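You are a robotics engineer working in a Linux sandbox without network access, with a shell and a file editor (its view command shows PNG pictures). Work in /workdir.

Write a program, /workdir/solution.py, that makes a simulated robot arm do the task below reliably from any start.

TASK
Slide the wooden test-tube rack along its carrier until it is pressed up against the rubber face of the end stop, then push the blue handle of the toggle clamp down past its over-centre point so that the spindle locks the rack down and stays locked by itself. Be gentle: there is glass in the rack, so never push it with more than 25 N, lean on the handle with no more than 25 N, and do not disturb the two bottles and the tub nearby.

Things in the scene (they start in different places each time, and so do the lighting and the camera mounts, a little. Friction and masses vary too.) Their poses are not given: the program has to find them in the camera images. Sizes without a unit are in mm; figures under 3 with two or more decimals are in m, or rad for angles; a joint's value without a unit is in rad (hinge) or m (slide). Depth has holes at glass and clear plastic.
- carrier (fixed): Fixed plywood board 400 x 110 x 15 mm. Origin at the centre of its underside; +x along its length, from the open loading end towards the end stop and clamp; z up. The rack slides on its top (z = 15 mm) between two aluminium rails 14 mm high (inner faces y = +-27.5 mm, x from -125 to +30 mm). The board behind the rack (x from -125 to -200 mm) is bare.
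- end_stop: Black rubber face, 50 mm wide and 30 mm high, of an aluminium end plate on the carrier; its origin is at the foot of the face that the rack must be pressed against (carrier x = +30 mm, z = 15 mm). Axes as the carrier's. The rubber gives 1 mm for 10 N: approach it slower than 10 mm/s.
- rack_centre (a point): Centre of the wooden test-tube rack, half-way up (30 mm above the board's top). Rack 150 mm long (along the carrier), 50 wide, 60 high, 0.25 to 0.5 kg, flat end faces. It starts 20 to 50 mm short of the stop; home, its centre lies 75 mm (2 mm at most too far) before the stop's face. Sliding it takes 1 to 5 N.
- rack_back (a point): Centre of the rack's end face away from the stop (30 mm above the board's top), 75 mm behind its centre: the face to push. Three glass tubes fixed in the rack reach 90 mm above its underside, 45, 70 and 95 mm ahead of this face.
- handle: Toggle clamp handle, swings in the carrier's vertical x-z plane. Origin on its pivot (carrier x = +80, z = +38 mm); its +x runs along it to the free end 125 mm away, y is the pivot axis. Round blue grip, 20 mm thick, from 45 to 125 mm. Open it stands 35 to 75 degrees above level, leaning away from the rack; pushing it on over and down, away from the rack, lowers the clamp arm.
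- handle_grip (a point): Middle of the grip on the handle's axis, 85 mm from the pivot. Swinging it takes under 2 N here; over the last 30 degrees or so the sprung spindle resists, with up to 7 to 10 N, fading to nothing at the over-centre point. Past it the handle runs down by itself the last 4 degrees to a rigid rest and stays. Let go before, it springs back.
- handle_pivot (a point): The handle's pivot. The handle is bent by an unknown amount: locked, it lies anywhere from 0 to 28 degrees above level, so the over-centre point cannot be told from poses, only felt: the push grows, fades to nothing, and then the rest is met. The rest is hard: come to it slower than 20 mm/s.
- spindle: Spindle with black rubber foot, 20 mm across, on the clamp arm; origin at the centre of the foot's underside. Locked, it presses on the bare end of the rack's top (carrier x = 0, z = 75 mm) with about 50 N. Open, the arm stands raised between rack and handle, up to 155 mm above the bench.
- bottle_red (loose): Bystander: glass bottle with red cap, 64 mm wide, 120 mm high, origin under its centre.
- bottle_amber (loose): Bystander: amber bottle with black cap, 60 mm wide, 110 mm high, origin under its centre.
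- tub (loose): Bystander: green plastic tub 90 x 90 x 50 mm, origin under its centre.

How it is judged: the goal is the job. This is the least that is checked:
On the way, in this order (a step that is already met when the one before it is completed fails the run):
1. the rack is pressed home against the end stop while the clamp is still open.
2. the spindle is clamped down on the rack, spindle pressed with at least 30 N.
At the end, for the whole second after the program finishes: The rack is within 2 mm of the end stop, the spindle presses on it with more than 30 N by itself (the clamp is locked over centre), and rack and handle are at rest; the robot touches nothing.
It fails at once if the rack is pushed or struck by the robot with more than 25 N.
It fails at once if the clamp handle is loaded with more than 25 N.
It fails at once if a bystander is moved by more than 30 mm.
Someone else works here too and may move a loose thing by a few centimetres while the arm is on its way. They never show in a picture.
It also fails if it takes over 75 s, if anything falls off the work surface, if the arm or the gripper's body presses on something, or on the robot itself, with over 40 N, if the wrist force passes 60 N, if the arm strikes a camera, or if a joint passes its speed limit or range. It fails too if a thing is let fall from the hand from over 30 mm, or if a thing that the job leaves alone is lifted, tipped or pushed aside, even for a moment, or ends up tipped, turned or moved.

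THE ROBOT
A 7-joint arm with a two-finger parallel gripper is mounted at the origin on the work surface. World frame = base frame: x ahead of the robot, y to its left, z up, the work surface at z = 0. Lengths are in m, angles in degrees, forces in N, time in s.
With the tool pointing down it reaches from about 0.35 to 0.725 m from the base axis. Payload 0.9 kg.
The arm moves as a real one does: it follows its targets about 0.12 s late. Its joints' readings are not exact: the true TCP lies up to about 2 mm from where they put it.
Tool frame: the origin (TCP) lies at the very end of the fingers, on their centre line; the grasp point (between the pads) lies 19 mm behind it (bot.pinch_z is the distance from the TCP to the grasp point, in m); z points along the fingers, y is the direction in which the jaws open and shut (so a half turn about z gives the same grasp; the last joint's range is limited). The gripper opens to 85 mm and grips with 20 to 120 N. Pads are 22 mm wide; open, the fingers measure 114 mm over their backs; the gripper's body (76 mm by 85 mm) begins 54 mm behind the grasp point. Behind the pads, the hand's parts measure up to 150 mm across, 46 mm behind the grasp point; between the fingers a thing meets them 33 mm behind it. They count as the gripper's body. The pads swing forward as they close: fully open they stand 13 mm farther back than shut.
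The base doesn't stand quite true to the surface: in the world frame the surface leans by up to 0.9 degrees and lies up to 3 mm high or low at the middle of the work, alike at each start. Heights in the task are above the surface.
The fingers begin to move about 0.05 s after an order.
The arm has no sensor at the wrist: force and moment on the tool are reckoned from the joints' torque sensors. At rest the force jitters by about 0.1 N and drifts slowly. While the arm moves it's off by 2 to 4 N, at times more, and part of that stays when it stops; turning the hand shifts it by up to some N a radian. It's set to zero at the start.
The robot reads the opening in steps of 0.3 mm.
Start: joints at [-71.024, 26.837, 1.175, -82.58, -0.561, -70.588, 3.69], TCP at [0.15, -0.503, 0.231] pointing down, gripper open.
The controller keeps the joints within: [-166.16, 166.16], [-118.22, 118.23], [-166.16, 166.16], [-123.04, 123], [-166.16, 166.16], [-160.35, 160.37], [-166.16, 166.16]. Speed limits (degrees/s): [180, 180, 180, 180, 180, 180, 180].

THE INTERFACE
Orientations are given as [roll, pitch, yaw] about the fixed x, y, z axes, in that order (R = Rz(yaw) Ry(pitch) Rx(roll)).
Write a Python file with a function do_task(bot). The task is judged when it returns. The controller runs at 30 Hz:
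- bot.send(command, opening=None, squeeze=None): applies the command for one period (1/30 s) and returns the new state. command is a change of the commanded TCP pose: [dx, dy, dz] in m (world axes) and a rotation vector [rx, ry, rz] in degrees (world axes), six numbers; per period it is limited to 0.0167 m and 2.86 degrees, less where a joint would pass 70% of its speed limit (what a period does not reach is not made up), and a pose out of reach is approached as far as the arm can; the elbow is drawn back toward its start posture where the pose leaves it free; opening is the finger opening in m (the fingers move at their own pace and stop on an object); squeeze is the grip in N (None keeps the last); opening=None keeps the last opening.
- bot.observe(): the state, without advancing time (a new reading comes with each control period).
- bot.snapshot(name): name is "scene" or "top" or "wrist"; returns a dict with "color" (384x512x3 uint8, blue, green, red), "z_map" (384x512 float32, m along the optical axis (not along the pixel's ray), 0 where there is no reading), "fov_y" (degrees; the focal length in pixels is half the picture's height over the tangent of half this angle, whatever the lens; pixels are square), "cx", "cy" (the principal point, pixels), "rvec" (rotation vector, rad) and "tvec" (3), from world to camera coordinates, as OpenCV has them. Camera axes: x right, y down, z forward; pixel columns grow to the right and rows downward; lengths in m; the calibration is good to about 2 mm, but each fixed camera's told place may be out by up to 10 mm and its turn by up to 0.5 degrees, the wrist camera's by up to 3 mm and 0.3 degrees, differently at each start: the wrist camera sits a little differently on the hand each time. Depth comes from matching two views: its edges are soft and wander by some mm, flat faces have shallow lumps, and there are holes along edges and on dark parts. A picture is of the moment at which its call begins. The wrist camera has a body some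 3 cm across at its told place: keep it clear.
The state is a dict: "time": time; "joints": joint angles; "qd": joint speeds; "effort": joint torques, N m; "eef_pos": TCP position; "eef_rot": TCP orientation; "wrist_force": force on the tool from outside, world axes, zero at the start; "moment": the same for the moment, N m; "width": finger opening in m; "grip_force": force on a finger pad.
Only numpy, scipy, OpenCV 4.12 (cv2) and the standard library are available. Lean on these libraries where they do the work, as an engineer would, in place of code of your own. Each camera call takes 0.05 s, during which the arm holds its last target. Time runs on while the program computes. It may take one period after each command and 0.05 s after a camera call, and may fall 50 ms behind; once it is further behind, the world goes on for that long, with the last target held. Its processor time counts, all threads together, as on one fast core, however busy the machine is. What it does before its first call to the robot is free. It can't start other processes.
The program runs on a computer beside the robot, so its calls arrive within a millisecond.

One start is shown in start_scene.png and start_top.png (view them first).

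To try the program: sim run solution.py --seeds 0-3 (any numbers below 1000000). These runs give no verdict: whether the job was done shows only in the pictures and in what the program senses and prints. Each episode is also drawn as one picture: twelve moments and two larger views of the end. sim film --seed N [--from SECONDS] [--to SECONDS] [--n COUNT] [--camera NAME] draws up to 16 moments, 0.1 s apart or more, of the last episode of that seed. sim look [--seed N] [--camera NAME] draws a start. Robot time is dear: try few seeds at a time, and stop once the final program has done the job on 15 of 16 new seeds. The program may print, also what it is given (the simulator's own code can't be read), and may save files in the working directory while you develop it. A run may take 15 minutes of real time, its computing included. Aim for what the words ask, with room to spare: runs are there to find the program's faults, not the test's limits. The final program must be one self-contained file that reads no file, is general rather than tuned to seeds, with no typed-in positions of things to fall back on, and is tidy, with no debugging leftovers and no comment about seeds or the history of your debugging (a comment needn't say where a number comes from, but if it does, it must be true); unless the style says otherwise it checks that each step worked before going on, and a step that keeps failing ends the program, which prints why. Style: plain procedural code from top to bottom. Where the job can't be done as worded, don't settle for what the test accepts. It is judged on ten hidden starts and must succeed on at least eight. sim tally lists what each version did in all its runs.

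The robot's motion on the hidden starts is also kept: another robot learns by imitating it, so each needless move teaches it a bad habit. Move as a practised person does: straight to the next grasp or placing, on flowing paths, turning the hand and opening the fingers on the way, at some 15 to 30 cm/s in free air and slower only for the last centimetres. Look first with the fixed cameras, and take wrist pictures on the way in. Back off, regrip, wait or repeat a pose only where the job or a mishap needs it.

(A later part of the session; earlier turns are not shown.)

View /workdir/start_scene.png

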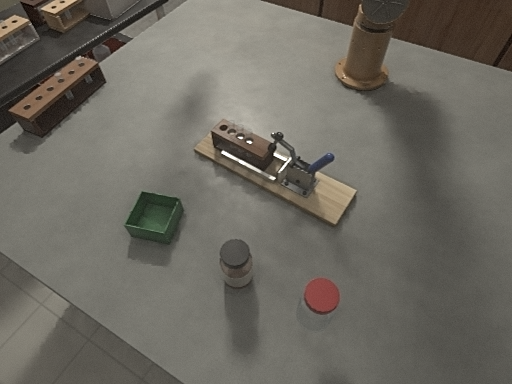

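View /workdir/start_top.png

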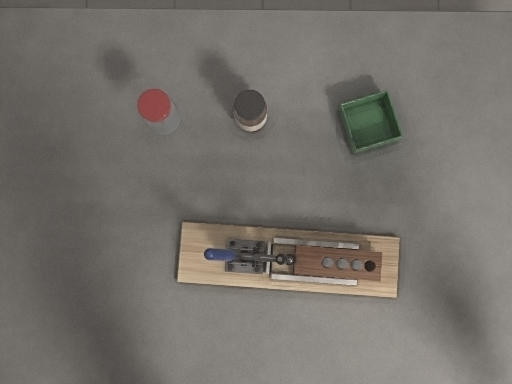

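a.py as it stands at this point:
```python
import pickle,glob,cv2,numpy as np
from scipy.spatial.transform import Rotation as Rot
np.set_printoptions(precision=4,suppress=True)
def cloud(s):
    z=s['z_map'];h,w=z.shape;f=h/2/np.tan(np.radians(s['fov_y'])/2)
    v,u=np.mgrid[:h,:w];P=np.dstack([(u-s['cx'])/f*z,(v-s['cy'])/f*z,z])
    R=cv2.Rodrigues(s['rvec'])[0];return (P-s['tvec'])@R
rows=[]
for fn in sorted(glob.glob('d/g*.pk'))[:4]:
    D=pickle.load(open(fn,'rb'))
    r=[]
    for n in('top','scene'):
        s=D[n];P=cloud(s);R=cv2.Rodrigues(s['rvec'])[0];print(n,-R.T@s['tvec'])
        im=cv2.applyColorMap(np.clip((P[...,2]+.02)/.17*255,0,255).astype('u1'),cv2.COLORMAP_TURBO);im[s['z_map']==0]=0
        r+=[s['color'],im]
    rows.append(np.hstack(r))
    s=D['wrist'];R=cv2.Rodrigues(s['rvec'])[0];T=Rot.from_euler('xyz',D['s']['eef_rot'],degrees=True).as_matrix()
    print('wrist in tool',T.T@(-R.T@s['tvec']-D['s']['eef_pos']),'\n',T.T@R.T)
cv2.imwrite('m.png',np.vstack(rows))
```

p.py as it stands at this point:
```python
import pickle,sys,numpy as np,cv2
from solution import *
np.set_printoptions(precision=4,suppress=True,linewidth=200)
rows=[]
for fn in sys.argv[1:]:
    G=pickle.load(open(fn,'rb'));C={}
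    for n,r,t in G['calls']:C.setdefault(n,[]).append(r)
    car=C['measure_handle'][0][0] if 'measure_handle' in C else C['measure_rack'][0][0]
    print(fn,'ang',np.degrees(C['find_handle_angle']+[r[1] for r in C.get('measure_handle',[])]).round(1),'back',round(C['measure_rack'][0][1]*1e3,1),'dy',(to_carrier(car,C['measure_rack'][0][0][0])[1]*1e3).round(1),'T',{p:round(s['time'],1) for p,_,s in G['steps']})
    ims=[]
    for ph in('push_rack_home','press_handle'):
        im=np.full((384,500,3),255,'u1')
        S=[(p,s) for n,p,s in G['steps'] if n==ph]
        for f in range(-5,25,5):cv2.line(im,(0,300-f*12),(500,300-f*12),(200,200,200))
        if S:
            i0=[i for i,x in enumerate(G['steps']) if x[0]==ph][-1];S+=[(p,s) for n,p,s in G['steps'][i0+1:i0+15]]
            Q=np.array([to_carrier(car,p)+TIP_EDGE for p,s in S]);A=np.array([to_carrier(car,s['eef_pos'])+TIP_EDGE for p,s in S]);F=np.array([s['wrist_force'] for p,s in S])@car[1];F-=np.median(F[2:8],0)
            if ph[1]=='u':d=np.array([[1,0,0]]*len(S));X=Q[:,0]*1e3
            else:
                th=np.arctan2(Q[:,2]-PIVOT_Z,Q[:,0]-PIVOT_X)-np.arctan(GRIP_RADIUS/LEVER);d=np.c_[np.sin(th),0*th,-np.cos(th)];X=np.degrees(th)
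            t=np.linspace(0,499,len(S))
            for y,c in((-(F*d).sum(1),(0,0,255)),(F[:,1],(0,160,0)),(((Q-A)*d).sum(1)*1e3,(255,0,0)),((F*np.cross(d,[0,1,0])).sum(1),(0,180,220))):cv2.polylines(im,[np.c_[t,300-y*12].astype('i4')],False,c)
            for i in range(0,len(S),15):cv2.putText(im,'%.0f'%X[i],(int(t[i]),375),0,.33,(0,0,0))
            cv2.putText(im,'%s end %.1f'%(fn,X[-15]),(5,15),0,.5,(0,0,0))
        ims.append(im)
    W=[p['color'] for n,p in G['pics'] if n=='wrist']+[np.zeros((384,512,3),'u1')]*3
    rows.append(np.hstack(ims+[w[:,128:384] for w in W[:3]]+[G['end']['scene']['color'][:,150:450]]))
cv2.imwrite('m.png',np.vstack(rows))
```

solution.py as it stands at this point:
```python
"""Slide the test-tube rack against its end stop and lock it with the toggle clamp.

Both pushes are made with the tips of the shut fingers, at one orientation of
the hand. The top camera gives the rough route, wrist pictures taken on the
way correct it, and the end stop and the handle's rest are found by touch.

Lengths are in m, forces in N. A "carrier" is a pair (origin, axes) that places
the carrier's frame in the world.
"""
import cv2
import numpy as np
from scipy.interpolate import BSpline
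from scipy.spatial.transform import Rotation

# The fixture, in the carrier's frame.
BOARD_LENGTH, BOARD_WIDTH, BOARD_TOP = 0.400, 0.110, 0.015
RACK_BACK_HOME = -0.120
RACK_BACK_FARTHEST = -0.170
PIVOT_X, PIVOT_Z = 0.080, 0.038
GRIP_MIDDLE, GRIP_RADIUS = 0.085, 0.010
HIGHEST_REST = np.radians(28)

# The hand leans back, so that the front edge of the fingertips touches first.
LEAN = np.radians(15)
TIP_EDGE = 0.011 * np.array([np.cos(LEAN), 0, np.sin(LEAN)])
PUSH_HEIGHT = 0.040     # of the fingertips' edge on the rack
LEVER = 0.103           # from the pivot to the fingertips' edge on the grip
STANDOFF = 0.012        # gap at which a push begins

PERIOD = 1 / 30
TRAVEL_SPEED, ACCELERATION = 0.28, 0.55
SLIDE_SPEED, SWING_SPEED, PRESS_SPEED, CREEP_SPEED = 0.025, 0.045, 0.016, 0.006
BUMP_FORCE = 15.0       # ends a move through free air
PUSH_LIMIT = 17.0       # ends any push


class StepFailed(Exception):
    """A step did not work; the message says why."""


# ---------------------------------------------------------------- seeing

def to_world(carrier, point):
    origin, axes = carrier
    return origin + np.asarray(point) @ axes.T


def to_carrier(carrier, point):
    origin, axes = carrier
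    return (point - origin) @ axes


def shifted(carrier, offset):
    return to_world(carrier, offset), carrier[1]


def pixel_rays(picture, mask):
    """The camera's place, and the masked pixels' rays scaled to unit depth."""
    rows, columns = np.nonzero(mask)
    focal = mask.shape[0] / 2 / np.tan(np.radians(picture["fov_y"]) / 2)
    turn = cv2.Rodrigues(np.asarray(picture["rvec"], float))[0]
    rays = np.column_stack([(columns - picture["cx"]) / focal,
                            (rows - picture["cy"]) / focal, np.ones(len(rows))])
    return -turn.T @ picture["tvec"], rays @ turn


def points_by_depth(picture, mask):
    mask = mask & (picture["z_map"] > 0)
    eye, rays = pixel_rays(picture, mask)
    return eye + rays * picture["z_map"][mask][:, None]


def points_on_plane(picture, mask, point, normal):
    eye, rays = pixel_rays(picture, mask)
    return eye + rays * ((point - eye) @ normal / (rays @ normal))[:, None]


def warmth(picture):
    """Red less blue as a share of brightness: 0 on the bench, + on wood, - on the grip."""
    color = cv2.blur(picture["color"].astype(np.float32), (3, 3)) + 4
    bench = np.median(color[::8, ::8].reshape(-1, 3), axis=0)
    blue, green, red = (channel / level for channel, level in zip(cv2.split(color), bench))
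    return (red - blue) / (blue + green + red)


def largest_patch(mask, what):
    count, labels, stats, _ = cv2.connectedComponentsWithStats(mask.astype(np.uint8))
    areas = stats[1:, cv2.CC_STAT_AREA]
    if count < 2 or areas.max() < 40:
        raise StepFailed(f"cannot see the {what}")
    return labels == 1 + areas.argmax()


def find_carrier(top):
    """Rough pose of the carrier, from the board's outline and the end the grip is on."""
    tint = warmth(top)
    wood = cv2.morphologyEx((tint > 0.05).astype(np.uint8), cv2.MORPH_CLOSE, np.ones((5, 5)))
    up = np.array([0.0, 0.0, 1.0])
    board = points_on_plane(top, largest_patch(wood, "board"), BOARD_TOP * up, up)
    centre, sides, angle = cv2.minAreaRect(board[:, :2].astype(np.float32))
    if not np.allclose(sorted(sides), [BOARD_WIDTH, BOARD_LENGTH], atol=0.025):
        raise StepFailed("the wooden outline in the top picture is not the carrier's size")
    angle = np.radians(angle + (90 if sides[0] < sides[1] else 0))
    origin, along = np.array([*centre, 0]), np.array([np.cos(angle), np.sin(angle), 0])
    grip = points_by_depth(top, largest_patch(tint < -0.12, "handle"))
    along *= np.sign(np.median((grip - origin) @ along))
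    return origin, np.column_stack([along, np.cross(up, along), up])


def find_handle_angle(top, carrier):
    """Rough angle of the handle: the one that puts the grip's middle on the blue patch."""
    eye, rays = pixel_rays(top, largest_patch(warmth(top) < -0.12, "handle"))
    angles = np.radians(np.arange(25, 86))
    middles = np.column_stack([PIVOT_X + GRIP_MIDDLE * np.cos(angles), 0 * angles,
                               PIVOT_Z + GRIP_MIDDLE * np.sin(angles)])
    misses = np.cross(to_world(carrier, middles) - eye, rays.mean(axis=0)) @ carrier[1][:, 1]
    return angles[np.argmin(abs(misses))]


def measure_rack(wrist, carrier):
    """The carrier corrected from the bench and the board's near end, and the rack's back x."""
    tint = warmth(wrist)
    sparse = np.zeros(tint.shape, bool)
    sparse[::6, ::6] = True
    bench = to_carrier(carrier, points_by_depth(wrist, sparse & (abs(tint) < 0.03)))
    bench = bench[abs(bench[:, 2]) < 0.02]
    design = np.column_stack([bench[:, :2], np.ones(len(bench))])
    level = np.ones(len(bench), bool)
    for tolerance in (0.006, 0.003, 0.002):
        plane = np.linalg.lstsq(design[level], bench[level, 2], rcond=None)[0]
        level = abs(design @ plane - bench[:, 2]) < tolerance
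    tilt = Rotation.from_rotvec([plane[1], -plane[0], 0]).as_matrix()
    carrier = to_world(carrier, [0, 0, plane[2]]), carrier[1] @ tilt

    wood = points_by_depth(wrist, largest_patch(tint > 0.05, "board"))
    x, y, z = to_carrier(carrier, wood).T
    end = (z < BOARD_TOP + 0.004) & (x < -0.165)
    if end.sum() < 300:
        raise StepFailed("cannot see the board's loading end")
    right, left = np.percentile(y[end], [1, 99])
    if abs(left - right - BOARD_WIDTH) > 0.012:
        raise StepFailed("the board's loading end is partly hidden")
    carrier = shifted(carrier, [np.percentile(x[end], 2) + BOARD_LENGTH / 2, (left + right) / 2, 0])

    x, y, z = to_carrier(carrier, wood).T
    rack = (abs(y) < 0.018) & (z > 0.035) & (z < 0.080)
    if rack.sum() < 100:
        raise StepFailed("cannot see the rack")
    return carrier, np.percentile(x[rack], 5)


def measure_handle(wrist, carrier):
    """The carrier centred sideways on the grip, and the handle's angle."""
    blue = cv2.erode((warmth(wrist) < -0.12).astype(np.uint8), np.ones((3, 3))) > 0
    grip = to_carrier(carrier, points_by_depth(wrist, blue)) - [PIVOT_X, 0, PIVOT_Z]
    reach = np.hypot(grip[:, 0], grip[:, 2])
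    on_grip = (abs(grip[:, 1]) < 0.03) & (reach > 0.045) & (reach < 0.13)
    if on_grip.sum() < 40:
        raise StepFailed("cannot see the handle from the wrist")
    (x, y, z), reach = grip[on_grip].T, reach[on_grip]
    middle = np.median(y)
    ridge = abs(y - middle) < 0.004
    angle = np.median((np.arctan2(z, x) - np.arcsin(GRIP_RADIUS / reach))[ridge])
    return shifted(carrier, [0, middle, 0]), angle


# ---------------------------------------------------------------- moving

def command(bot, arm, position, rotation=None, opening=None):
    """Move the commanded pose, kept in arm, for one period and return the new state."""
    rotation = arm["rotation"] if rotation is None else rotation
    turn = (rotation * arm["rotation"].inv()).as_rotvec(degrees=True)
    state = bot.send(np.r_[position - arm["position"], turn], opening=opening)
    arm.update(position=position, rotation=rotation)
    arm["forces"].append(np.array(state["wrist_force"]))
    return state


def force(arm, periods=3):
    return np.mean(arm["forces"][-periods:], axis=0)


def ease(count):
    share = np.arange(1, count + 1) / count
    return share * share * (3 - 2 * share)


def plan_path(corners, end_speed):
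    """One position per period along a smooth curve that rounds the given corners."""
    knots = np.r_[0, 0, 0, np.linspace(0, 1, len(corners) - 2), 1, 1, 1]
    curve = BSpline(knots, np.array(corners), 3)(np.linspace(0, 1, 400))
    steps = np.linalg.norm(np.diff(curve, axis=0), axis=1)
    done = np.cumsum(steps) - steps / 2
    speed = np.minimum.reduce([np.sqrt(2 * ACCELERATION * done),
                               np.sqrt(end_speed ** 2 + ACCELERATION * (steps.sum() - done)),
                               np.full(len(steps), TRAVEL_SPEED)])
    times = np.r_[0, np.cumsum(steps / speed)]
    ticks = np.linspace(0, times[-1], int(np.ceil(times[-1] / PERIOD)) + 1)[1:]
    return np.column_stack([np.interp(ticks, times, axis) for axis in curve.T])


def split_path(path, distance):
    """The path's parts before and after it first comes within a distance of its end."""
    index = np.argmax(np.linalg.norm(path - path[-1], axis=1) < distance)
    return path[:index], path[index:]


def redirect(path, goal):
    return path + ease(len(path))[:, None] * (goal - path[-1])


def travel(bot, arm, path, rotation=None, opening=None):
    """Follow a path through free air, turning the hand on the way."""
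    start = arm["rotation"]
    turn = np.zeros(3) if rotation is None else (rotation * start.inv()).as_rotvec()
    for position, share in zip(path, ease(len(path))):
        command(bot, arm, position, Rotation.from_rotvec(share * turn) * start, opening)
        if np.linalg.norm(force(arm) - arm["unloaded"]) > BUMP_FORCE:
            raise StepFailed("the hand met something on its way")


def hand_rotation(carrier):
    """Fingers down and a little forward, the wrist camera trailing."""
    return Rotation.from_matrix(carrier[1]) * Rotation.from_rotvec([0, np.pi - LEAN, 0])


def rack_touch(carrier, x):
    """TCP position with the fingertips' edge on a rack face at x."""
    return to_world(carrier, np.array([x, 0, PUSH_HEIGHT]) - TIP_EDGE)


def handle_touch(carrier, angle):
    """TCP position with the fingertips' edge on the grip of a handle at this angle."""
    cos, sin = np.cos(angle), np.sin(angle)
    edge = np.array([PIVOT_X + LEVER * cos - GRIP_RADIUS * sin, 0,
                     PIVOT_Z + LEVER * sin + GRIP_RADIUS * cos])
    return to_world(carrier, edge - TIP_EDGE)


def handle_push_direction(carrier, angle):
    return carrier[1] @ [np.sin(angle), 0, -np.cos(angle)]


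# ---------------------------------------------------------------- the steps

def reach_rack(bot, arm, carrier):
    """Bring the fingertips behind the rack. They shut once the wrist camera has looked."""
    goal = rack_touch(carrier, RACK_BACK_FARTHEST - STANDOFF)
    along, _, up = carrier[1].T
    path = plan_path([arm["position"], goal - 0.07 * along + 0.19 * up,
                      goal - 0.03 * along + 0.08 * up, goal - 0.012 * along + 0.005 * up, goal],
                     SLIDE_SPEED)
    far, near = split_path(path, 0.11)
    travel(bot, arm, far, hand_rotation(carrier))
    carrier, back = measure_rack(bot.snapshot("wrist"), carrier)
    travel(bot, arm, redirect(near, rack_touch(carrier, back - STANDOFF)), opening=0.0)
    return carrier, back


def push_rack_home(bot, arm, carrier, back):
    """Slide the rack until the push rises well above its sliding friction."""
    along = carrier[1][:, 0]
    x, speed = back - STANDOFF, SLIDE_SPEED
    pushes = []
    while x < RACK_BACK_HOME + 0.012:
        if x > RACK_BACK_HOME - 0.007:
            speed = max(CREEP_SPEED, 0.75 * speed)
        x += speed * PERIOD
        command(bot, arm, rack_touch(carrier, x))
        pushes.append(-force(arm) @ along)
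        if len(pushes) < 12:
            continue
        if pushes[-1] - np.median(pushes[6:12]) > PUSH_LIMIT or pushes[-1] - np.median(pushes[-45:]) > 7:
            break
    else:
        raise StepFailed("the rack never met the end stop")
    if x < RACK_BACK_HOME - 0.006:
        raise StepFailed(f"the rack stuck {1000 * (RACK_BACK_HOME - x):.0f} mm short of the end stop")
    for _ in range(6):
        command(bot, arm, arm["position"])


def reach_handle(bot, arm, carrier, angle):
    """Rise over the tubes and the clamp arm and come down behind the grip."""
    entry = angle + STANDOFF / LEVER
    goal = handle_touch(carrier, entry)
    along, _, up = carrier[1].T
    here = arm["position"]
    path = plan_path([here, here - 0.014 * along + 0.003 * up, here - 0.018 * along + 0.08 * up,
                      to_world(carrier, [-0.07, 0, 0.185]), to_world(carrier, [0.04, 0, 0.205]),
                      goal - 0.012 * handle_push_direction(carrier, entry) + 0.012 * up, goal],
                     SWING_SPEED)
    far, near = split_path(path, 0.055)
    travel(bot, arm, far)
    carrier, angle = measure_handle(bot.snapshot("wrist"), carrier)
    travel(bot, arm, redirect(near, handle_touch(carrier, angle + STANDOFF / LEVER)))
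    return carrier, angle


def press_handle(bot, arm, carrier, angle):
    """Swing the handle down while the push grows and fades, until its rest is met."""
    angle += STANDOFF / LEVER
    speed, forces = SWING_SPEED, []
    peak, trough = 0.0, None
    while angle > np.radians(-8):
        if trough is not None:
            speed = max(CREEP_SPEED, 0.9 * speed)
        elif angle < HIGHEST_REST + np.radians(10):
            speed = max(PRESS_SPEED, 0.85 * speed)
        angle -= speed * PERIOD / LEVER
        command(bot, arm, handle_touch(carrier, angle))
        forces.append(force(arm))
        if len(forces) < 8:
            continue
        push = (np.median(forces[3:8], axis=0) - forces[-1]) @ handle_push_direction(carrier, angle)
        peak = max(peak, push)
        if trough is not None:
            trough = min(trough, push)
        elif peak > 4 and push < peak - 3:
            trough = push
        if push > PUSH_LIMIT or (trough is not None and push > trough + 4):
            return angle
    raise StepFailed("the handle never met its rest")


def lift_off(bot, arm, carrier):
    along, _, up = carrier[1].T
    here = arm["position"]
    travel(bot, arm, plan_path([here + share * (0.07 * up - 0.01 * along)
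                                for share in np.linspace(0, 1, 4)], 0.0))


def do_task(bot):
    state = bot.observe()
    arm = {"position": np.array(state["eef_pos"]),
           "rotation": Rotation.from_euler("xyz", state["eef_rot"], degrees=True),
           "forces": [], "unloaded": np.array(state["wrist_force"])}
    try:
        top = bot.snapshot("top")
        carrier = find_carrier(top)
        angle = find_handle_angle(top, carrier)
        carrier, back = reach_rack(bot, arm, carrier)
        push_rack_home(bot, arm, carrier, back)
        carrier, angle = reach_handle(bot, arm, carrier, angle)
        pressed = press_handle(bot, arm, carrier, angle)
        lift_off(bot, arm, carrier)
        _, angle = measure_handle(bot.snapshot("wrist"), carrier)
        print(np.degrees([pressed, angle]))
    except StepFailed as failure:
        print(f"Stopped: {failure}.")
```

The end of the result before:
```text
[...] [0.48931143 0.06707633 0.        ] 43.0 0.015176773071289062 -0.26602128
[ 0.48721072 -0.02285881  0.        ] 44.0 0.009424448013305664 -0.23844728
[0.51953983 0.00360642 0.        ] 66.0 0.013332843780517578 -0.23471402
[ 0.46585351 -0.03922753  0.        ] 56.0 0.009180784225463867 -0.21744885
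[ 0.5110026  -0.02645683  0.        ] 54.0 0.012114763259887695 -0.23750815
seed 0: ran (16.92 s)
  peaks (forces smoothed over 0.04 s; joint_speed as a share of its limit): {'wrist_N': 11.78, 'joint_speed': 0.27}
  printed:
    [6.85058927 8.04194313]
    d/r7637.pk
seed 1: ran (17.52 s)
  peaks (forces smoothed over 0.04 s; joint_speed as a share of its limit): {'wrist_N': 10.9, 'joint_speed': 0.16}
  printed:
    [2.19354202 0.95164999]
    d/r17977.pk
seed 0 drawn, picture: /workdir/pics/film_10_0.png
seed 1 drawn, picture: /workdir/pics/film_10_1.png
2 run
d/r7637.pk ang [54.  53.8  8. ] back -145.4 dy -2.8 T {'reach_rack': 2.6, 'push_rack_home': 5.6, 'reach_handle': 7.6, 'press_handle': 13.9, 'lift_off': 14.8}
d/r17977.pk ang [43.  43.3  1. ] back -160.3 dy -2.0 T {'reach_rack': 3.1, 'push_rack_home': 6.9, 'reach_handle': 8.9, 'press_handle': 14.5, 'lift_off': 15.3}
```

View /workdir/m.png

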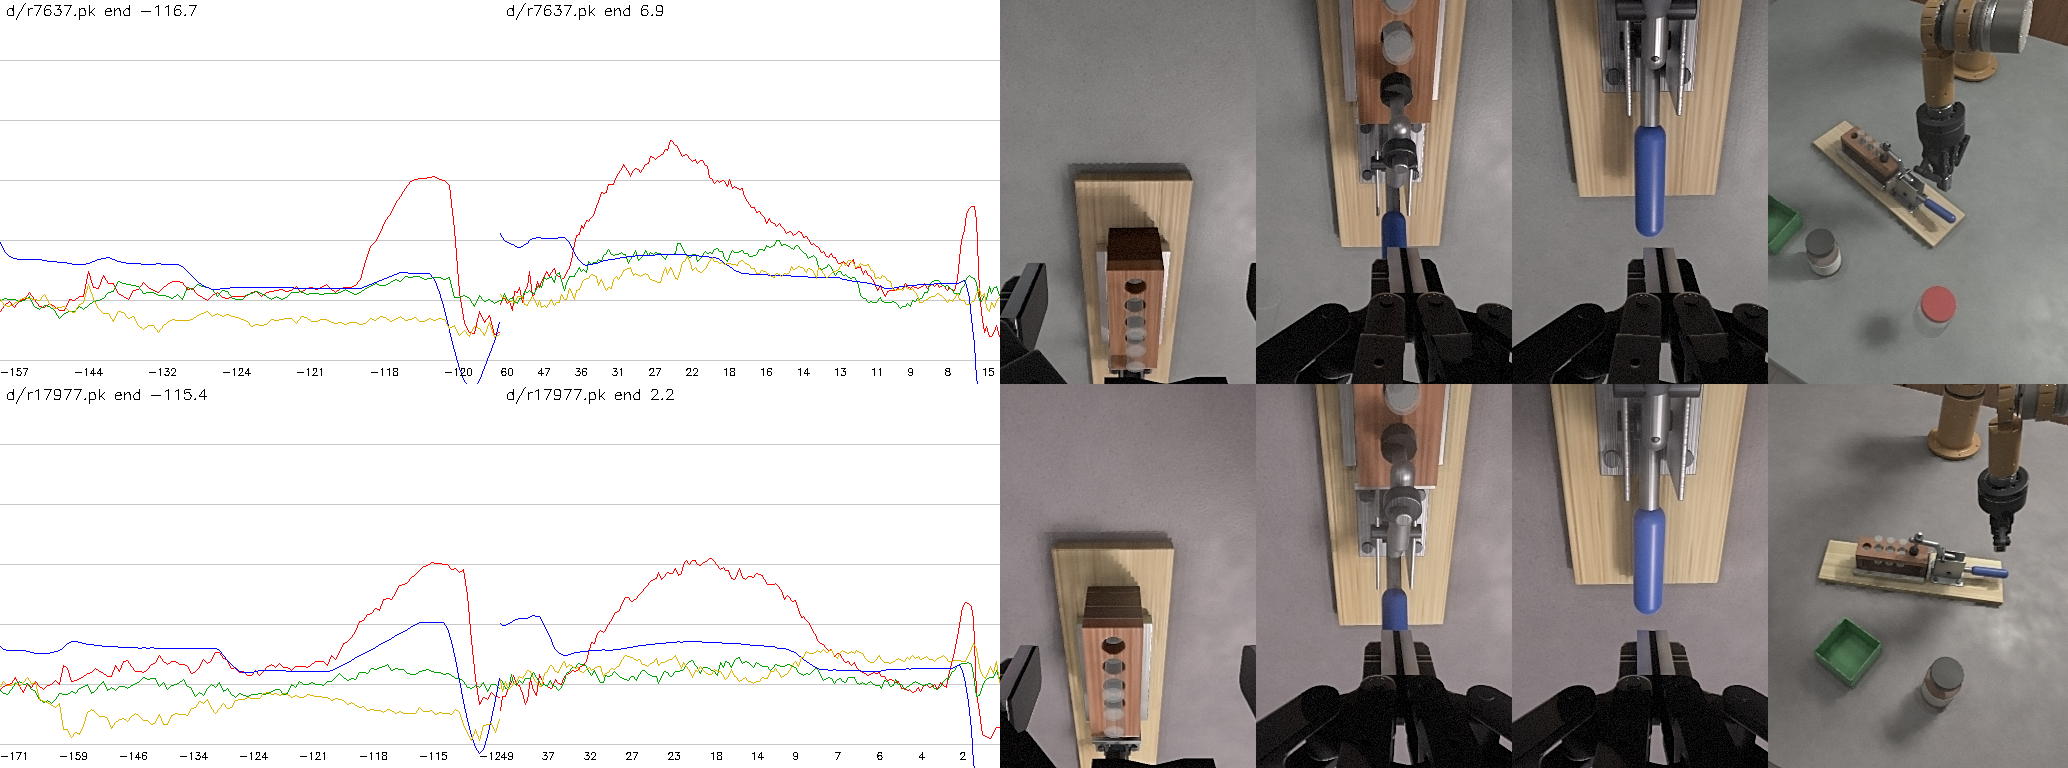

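```bash
cd /workdir; cat > q.py <<'E'
import pickle,sys,numpy as np,cv2
from solution import *
np.set_printoptions(precision=2,suppress=True,linewidth=200)
ims=[]
for fn in sys.argv[1:]:
    G=pickle.load(open(fn,'rb'));car=[r for n,r,t in G['calls'] if n=='measure_handle'][0][0]
    W=[p for n,p in G['pics'] if n=='wrist'];w=G['end']['wrist'];s=G['steps'][-1]
    for k in (W[1],W[2],w):
        z=k['z_map'];P=points_by_depth(k,(z>0)&(z<.17));R=cv2.Rodrigues(k['rvec'])[0];eye=-R.T@k['tvec']
        T=R.T@np.array([[-0.0008,-0.9486,-0.3164],[1,-.0008,-.0001],[-.0001,-.3164,.9486]]).T
        Q=((P-eye)@T+[.0813,-.0097,-.1426])*1e3;m=(Q[:,2]>-7)&(Q[:,0]>5)
        print(fn,m.sum(),np.percentile(Q[m,1],[2,50,98]),np.median(Q[m,0]),Q[m,2].max())
    x,y,z=to_carrier(car,points_by_depth(W[1],warmth(W[1])>.05)).T;m=(abs(z-.075)<.005)&(abs(y)<.022)&(x<.045);print('front',np.percentile(x[m],[95,98,99.5])*1e3,m.sum())
    ims.append(cv2.resize(cv2.convertScaleAbs(w['color'][200:320,200:340],alpha=2),None,fx=5,fy=5))
    print([(n,round(t,3)) for n,r,t in G['calls'] if n[0] in 'fm'])
cv2.imwrite('m.png',np.hstack(ims))
E
python3 q.py d/r7637.pk d/r17977.pk; sim film --seed 0 --from 1.5 --to 15 --n 16 --camera scene
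```

View /workdir/m.png

View /workdir/pics/film_10_0.png

```text
d/r7637.pk 42 [-5.54  0.08  7.49] 7.556158676735855 1.9860460692068538
d/r7637.pk 3866 [-16.15  -0.42  14.03] 101.29261370362198 45.794691131078814
d/r7637.pk 3742 [-16.21  -0.52  14.27] 101.93729593205381 45.092782504478514
front [24.84 27.7  29.57] 5441
[('find_carrier', 0.016), ('find_handle_angle', 0.004), ('measure_rack', 0.012), ('measure_handle', 0.004), ('measure_handle', 0.004)]
d/r17977.pk 1795 [-6.33  0.87  8.67] 64.68666188294259 35.96972378866498
d/r17977.pk 4627 [-16.44  -0.34  14.04] 98.1783921926056 44.74289613222876
d/r17977.pk 4585 [-16.43  -0.35  14.17] 98.65781804924465 47.228060561984584
front [25.3  27.59 29.43] 4596
[('find_carrier', 0.008), ('find_handle_angle', 0.008), ('measure_rack', 0.008), ('measure_handle', 0.004), ('measure_handle', 0.004)]
picture: /workdir/pics/part_0_0.png
```

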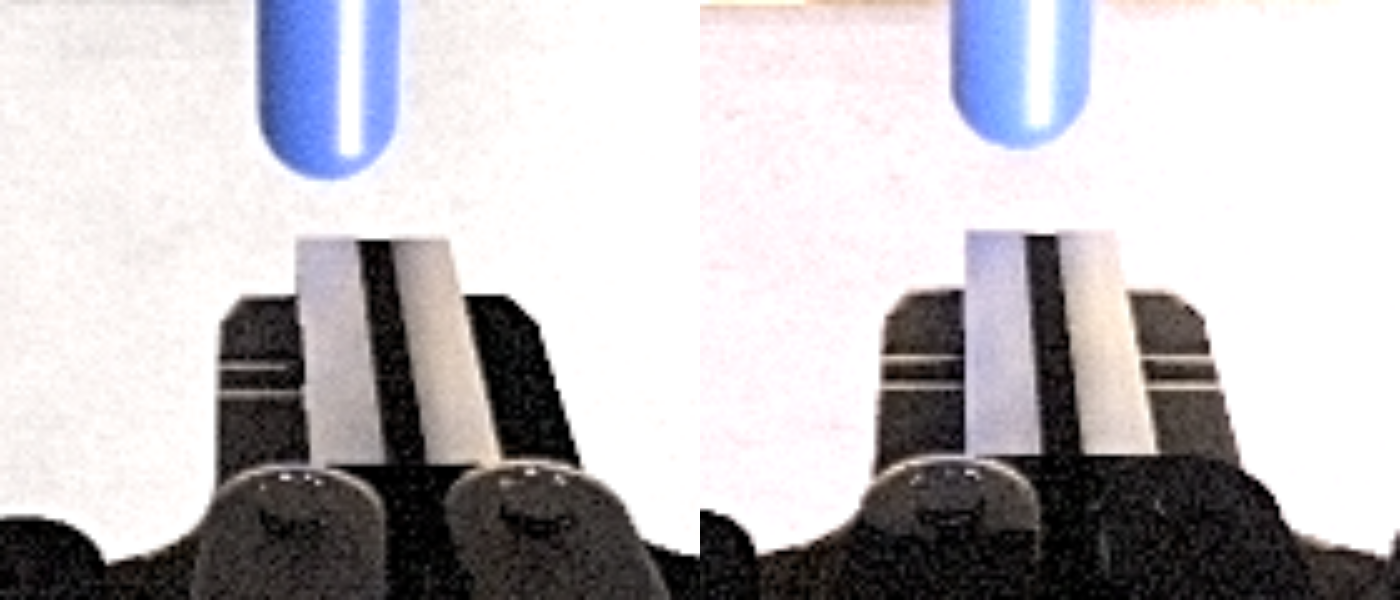

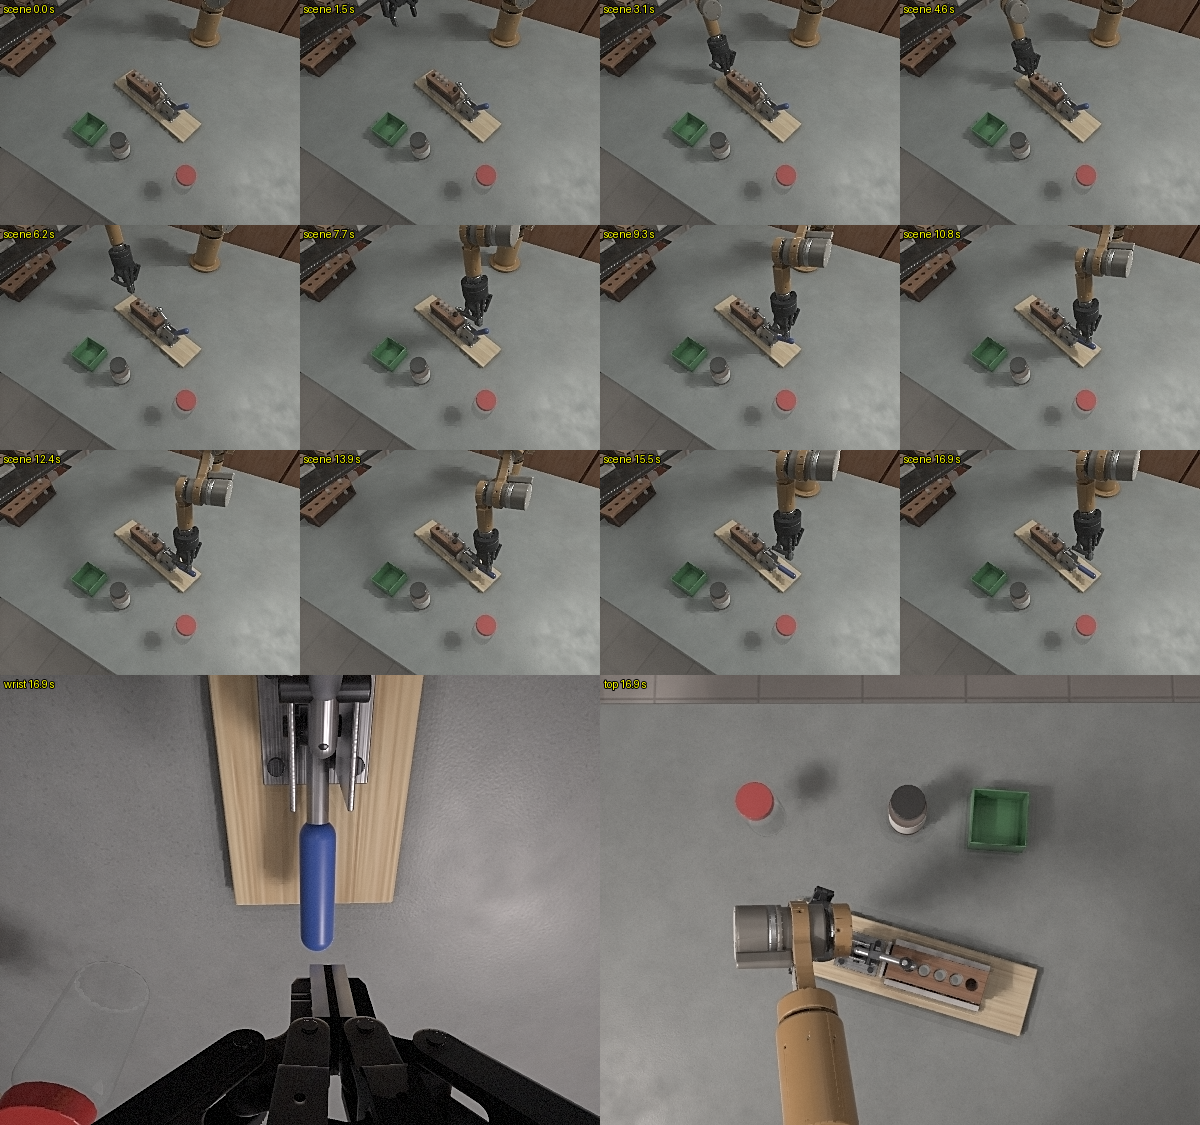

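```bash
cd /workdir; python3 - <<'E'
s=open('solution.py').read()
def rep(a,b):
    global s
    assert s.count(a)==1,a
    s=s.replace(a,b)
rep("RACK_BACK_HOME = -0.120\n","STOP_X, RACK_TOP = 0.030, 0.075\nRACK_BACK_HOME = -0.120\n")
rep('''SLIDE_SPEED, SWING_SPEED, PRESS_SPEED, CREEP_SPEED = 0.025, 0.045, 0.016, 0.006
BUMP_FORCE = 15.0       # ends a move through free air
PUSH_LIMIT = 17.0       # ends any push
''','''SLIDE_SPEED, STOP_SPEED = 0.025, 0.007
SWING_SPEED, PRESS_SPEED, REST_SPEED = 0.045, 0.017, 0.011
SEAT_FORCE = 8.0        # on the end stop, over and above sliding friction
PUSH_LIMIT = 18.0       # ends any push
BUMP_FORCE = 15.0       # ends a move through free air
TRIES = 3
''')
rep("(x < -0.165)\n","(x < -0.165) & (abs(y) < 0.08)\n")
rep("(z < 0.080)","(z < RACK_TOP + 0.005)")
rep('''

# ---------------------------------------------------------------- moving
''','''

def check_rack_and_measure_handle(wrist, carrier):
    """As measure_handle, after making sure that the rack's top reaches the end stop."""
    x, y, z = to_carrier(carrier, points_by_depth(wrist, warmth(wrist) > 0.05)).T
    top = (abs(z - RACK_TOP) < 0.005) & (abs(y) < 0.022) & (x < STOP_X + 0.015)
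    if top.sum() < 100 or np.percentile(x[top], 99) < STOP_X - 0.006:
        raise StepFailed("the rack is not seen at the end stop")
    return measure_handle(wrist, carrier)


def look(bot, camera, measure, *known):
    """Measure from a new picture, taking another if it cannot be read."""
    for _ in range(TRIES - 1):
        try:
            return measure(bot.snapshot(camera), *known)
        except StepFailed:
            continue
    return measure(bot.snapshot(camera), *known)


# ---------------------------------------------------------------- moving
''')
rep('''def find_carrier(top):
    """Rough pose of the carrier, from the board's outline and the end the grip is on."""''','''def find_fixture(top):
    """Rough pose of the carrier, from the board's outline, and rough angle of the handle."""''')
a=s.index('    grip = points_by_depth(top');b=s.index('    angles = np.radians(np.arange')
s=s[:a]+'''    grip = largest_patch(tint < -0.12, "handle")
    if np.median((points_on_plane(top, grip, origin, up) - origin) @ along) < 0:
        along = -along
    carrier = origin, np.column_stack([along, np.cross(up, along), up])

    # The handle's angle is the one that puts the grip's middle on the blue patch's middle.
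    eye, rays = pixel_rays(top, grip)
'''+s[b:]
rep("return angles[np","return carrier, angles[np")
s=s.replace("> 0.05","> WOOD_TINT").replace("< -0.12","< GRIP_TINT")
rep("\nPERIOD =","\nWOOD_TINT, GRIP_TINT = 0.05, -0.12\n\nPERIOD =")
rep('''    for position, share in zip(path, ease(len(path))):
''','''    for index, (position, share) in enumerate(zip(path, ease(len(path)))):
''')
rep('''        if np.linalg.norm(force(arm) - arm["unloaded"]) > BUMP_FORCE:
            raise StepFailed("the hand met something on its way")
''','''        if index >= 8 and np.linalg.norm(force(arm)) > BUMP_FORCE:
            for position in np.linspace(position, path[index - 8], 12):
                command(bot, arm, position)
            raise StepFailed("the hand met something on its way")


def travel_straight(bot, arm, goal, end_speed=0.0):
    travel(bot, arm, plan_path(np.linspace(arm["position"], goal, 4), end_speed))
''')
rep('''"""Follow a path through free air, turning the hand on the way."""''','''"""Follow a path through free air, turning the hand on the way.

    Bumps are watched for after the first periods, in which a push may still be let go.
    """''')
rep('''def force(arm, periods=3):
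    return np.mean(arm["forces"][-periods:], axis=0)''','''def force(arm):
    return np.mean(arm["forces"][-3:], axis=0)''')
rep('measure_rack(bot.snapshot("wrist"), carrier)','look(bot, "wrist", measure_rack, carrier)')
a=s.index('def push_rack_home');b=s.index('def reach_handle')
s=s[:a]+'''def slide_rack(bot, arm, carrier, back):
    """Push until the force rises well above sliding friction; return the x reached."""
    x, speed, pushes = back - STANDOFF, SLIDE_SPEED, []
    while x < RACK_BACK_HOME + 0.014:
        if x > RACK_BACK_HOME - 0.007:
            speed = max(STOP_SPEED, 0.75 * speed)
        x += speed * PERIOD
        command(bot, arm, rack_touch(carrier, x))
        pushes.append(-force(arm) @ carrier[1][:, 0])
        if len(pushes) < 12:
            continue
        unloaded, sliding = np.median(pushes[6:12]), np.median(pushes[-60:])
        if pushes[-1] > min(sliding + SEAT_FORCE, unloaded + PUSH_LIMIT):
            for _ in range(4):
                state = command(bot, arm, arm["position"])
            return (to_carrier(carrier, state["eef_pos"]) + TIP_EDGE)[0]
    travel_straight(bot, arm, rack_touch(carrier, RACK_BACK_HOME - STANDOFF))
    raise StepFailed("the end stop was never felt")


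def push_rack_home(bot, arm, carrier, back):
    """Slide the rack until it is held where the end stop is, again if it sticks before."""
    for _ in range(TRIES):
        back = slide_rack(bot, arm, carrier, back)
        if back > RACK_BACK_HOME - 0.005:
            return
        travel_straight(bot, arm, rack_touch(carrier, back - STANDOFF))
    raise StepFailed(f"the rack sticks {1000 * (RACK_BACK_HOME - back):.0f} mm short of the stop")


'''+s[b:]
rep('''measure_handle(bot.snapshot("wrist"), carrier)
    travel(bot, arm, redirect''','''look(bot, "wrist", check_rack_and_measure_handle, carrier)
    travel(bot, arm, redirect''')
a=s.index('def press_handle')
s=s[:a]+'''def press_handle(bot, arm, carrier, angle):
    """Swing the handle while the push grows and fades, to its rest; return the angle reached."""
    angle += STANDOFF / LEVER
    speed, forces, pushes, trough = SWING_SPEED, [], [], None
    while angle > np.radians(-8):
        if angle < HIGHEST_REST + np.radians(10):
            speed = max(PRESS_SPEED if trough is None else REST_SPEED, 0.85 * speed)
        angle -= speed * PERIOD / LEVER
        command(bot, arm, handle_touch(carrier, angle))
        forces.append(force(arm))
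        if len(forces) < 8:
            continue
        unloaded = np.median(forces[3:8], axis=0)
        push = (unloaded - forces[-1]) @ handle_push_direction(carrier, angle)
        pushes.append(push)
        if trough is not None:
            trough = min(trough, push)
        elif max(pushes) > 4 and push < max(pushes) - 3:
            trough = push
        rises_again = trough is not None and push > trough + 4
        rises_sharply = speed <= PRESS_SPEED and push > min(pushes[-5:]) + 5
        if rises_again or rises_sharply or push > PUSH_LIMIT:
            break
    return angle


def lock_clamp(bot, arm, carrier, angle):
    """Press the handle, let go and see that it stays down; press again if it springs back."""
    for attempt in range(TRIES):
        if attempt:
            travel_straight(bot, arm, handle_touch(carrier, angle + STANDOFF / LEVER), SWING_SPEED)
        pressed = press_handle(bot, arm, carrier, angle)
        away = -handle_push_direction(carrier, pressed + np.radians(8))
        travel_straight(bot, arm, arm["position"] + 0.075 * away)
        carrier, angle = look(bot, "wrist", measure_handle, carrier)
        if angle < min(pressed + np.radians(8), HIGHEST_REST + np.radians(5)):
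            return
    raise StepFailed("the handle does not stay down")


def do_task(bot):
    state = bot.observe()
    arm = {"position": np.array(state["eef_pos"]),
           "rotation": Rotation.from_euler("xyz", state["eef_rot"], degrees=True),
           "forces": []}
    try:
        carrier, angle = look(bot, "top", find_fixture)
        carrier, back = reach_rack(bot, arm, carrier)
        push_rack_home(bot, arm, carrier, back)
        carrier, angle = reach_handle(bot, arm, carrier, angle)
        lock_clamp(bot, arm, carrier, angle)
        print("The rack is home and the clamp is locked.")
    except StepFailed as failure:
        print(f"Stopped: {failure}.")
'''
open('solution.py','w').write(s)
w=open('wrap.txt').read()
w=w.replace("'lift_off']","'travel_straight']").replace("'find_carrier','find_handle_angle'","'find_fixture','slide_rack'")
w=w.replace("        _do(_B(bot))\n","        _do(_B(bot))\n").replace("    finally:","""        car=[r for n,r,t in _LOG['calls'] if n=='measure_rack'][0][0];arm=_ARM[0];_n=len(_LOG['steps'])
        p=arm['position'];up=car[1][:,2]
        travel(bot,arm,plan_path([p,p+.08*up,to_world(car,[-.05,0,.24]),to_world(car,[-.13,0,.17])],0),opening=.085)
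        for i in range(8):bot.send(np.zeros(6))
        _LOG['audit']=bot.snapshot('wrist');del _LOG['steps'][_n:]
    finally:""").replace("    s=_cmd(","    _ARM[:]=[arm];s=_cmd(").replace("_cmd=command","_cmd=command;_ARM=[]")
open('wrap.txt','w').write(w)
p=open('p.py').read()
p=p.replace("C['find_handle_angle']+","[C['find_fixture'][0][1]]+C.get('press_handle',[])+").replace("'dy',","'reached',np.round(C['slide_rack'],4),'dy',")
p=p.replace("    ims=[]\n","""    ims=[]
    w=[p for n,p in G['pics'] if n=='wrist'][1];x,y,z=to_carrier(car,points_by_depth(w,warmth(w)>.05)).T;m=(abs(z-.075)<.005)&(abs(y)<.022)&(x<.045);print('   front',(np.percentile(x[m],99)*1e3).round(1),m.sum(),end=' ')
    if 'audit' in G:
        w=G['audit'];x,y,z=to_carrier(car,points_by_depth(w,warmth(w)>.05)).T
        e=np.median(x[(z>.004)&(z<.011)&(abs(y)<.04)&(x<-.19)]);b=np.median(x[(z>.03)&(z<.068)&(abs(y)<.02)&(x<-.112)]);print('final gap mm %.1f'%((.080-(b-e))*1e3),end=' ')
    print()
""")
open('p.py','w').write(p)
E
cat solution.py wrap.txt > dev.py; sim run dev.py --seeds 2-6 | tee o.txt; python3 p.py $(grep -o 'd/r.*pk' o.txt)
```

View /workdir/m.png

```text
seed 2: ran (17.6 s)
  peaks (forces smoothed over 0.04 s; joint_speed as a share of its limit): {'wrist_N': 11.88, 'joint_speed': 0.26}
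  printed:
    The rack is home and the clamp is locked.
    d/r21721.pk
seed 3: ran (17.93 s)
  peaks (forces smoothed over 0.04 s; joint_speed as a share of its limit): {'wrist_N': 12.17, 'joint_speed': 0.2}
  printed:
    The rack is home and the clamp is locked.
    d/r3986.pk
seed 4: ran (16.13 s)
  peaks (forces smoothed over 0.04 s; joint_speed as a share of its limit): {'wrist_N': 11.79, 'joint_speed': 0.26}
  printed:
    The rack is home and the clamp is locked.
    d/r2188.pk
seed 5: ran (18.87 s)
  peaks (forces smoothed over 0.04 s; joint_speed as a share of its limit): {'wrist_N': 11.2, 'joint_speed': 0.23}
  printed:
    The rack is home and the clamp is locked.
    d/r113.pk
seed 6: ran (16.87 s)
  peaks (forces smoothed over 0.04 s; joint_speed as a share of its limit): {'wrist_N': 11.98, 'joint_speed': 0.22}
  printed:
    The rack is home and the clamp is locked.
    d/r25962.pk
seed 2 drawn, picture: /workdir/pics/film_15_2.png
seed 3 drawn, picture: /workdir/pics/film_15_3.png
seed 4 drawn, picture: /workdir/pics/film_15_4.png
seed 5 drawn, picture: /workdir/pics/film_15_5.png
seed 6 drawn, picture: /workdir/pics/film_15_6.png
5 run
d/r21721.pk ang [44.   2.9 45.2  3.1] back -152.3 reached [-0.1204] dy 0.6 T {'reach_rack': 2.6, 'push_rack_home': 5.4, 'reach_handle': 7.5, 'press_handle': 12.3, 'travel_straight': 13.2}
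   front 29.3 4484 final gap mm 0.3 
d/r3986.pk ang [56.  15.3 56.6 17.7] back -167.1 reached [-0.1178] dy 3.7 T {'reach_rack': 2.7, 'push_rack_home': 6.9, 'reach_handle': 8.8, 'press_handle': 12.7, 'travel_straight': 13.6}
   front 28.0 5381 final gap mm 0.6 
d/r2188.pk ang [66.  22.4 63.8 22.4] back -151.8 reached [-0.1199] dy -2.5 T {'reach_rack': 2.7, 'push_rack_home': 5.6, 'reach_handle': 7.5, 'press_handle': 10.9, 'travel_straight': 11.8}
   front 26.9 5987 final gap mm -0.2 
d/r113.pk ang [48.   5.3 47.9  3.7] back -168.5 reached [-0.1176] dy -2.8 T {'reach_rack': 2.9, 'push_rack_home': 7.0, 'reach_handle': 9.0, 'press_handle': 13.6, 'travel_straight': 14.5}
   front 27.9 4886 final gap mm 0.0 
d/r25962.pk ang [64.  17.7 66.9 20.5] back -140.2 reached [-0.1183] dy 0.2 T {'reach_rack': 2.7, 'push_rack_home': 5.6, 'reach_handle': 7.6, 'press_handle': 11.7, 'travel_straight': 12.6}
   front 28.4 6089 final gap mm 0.3
```

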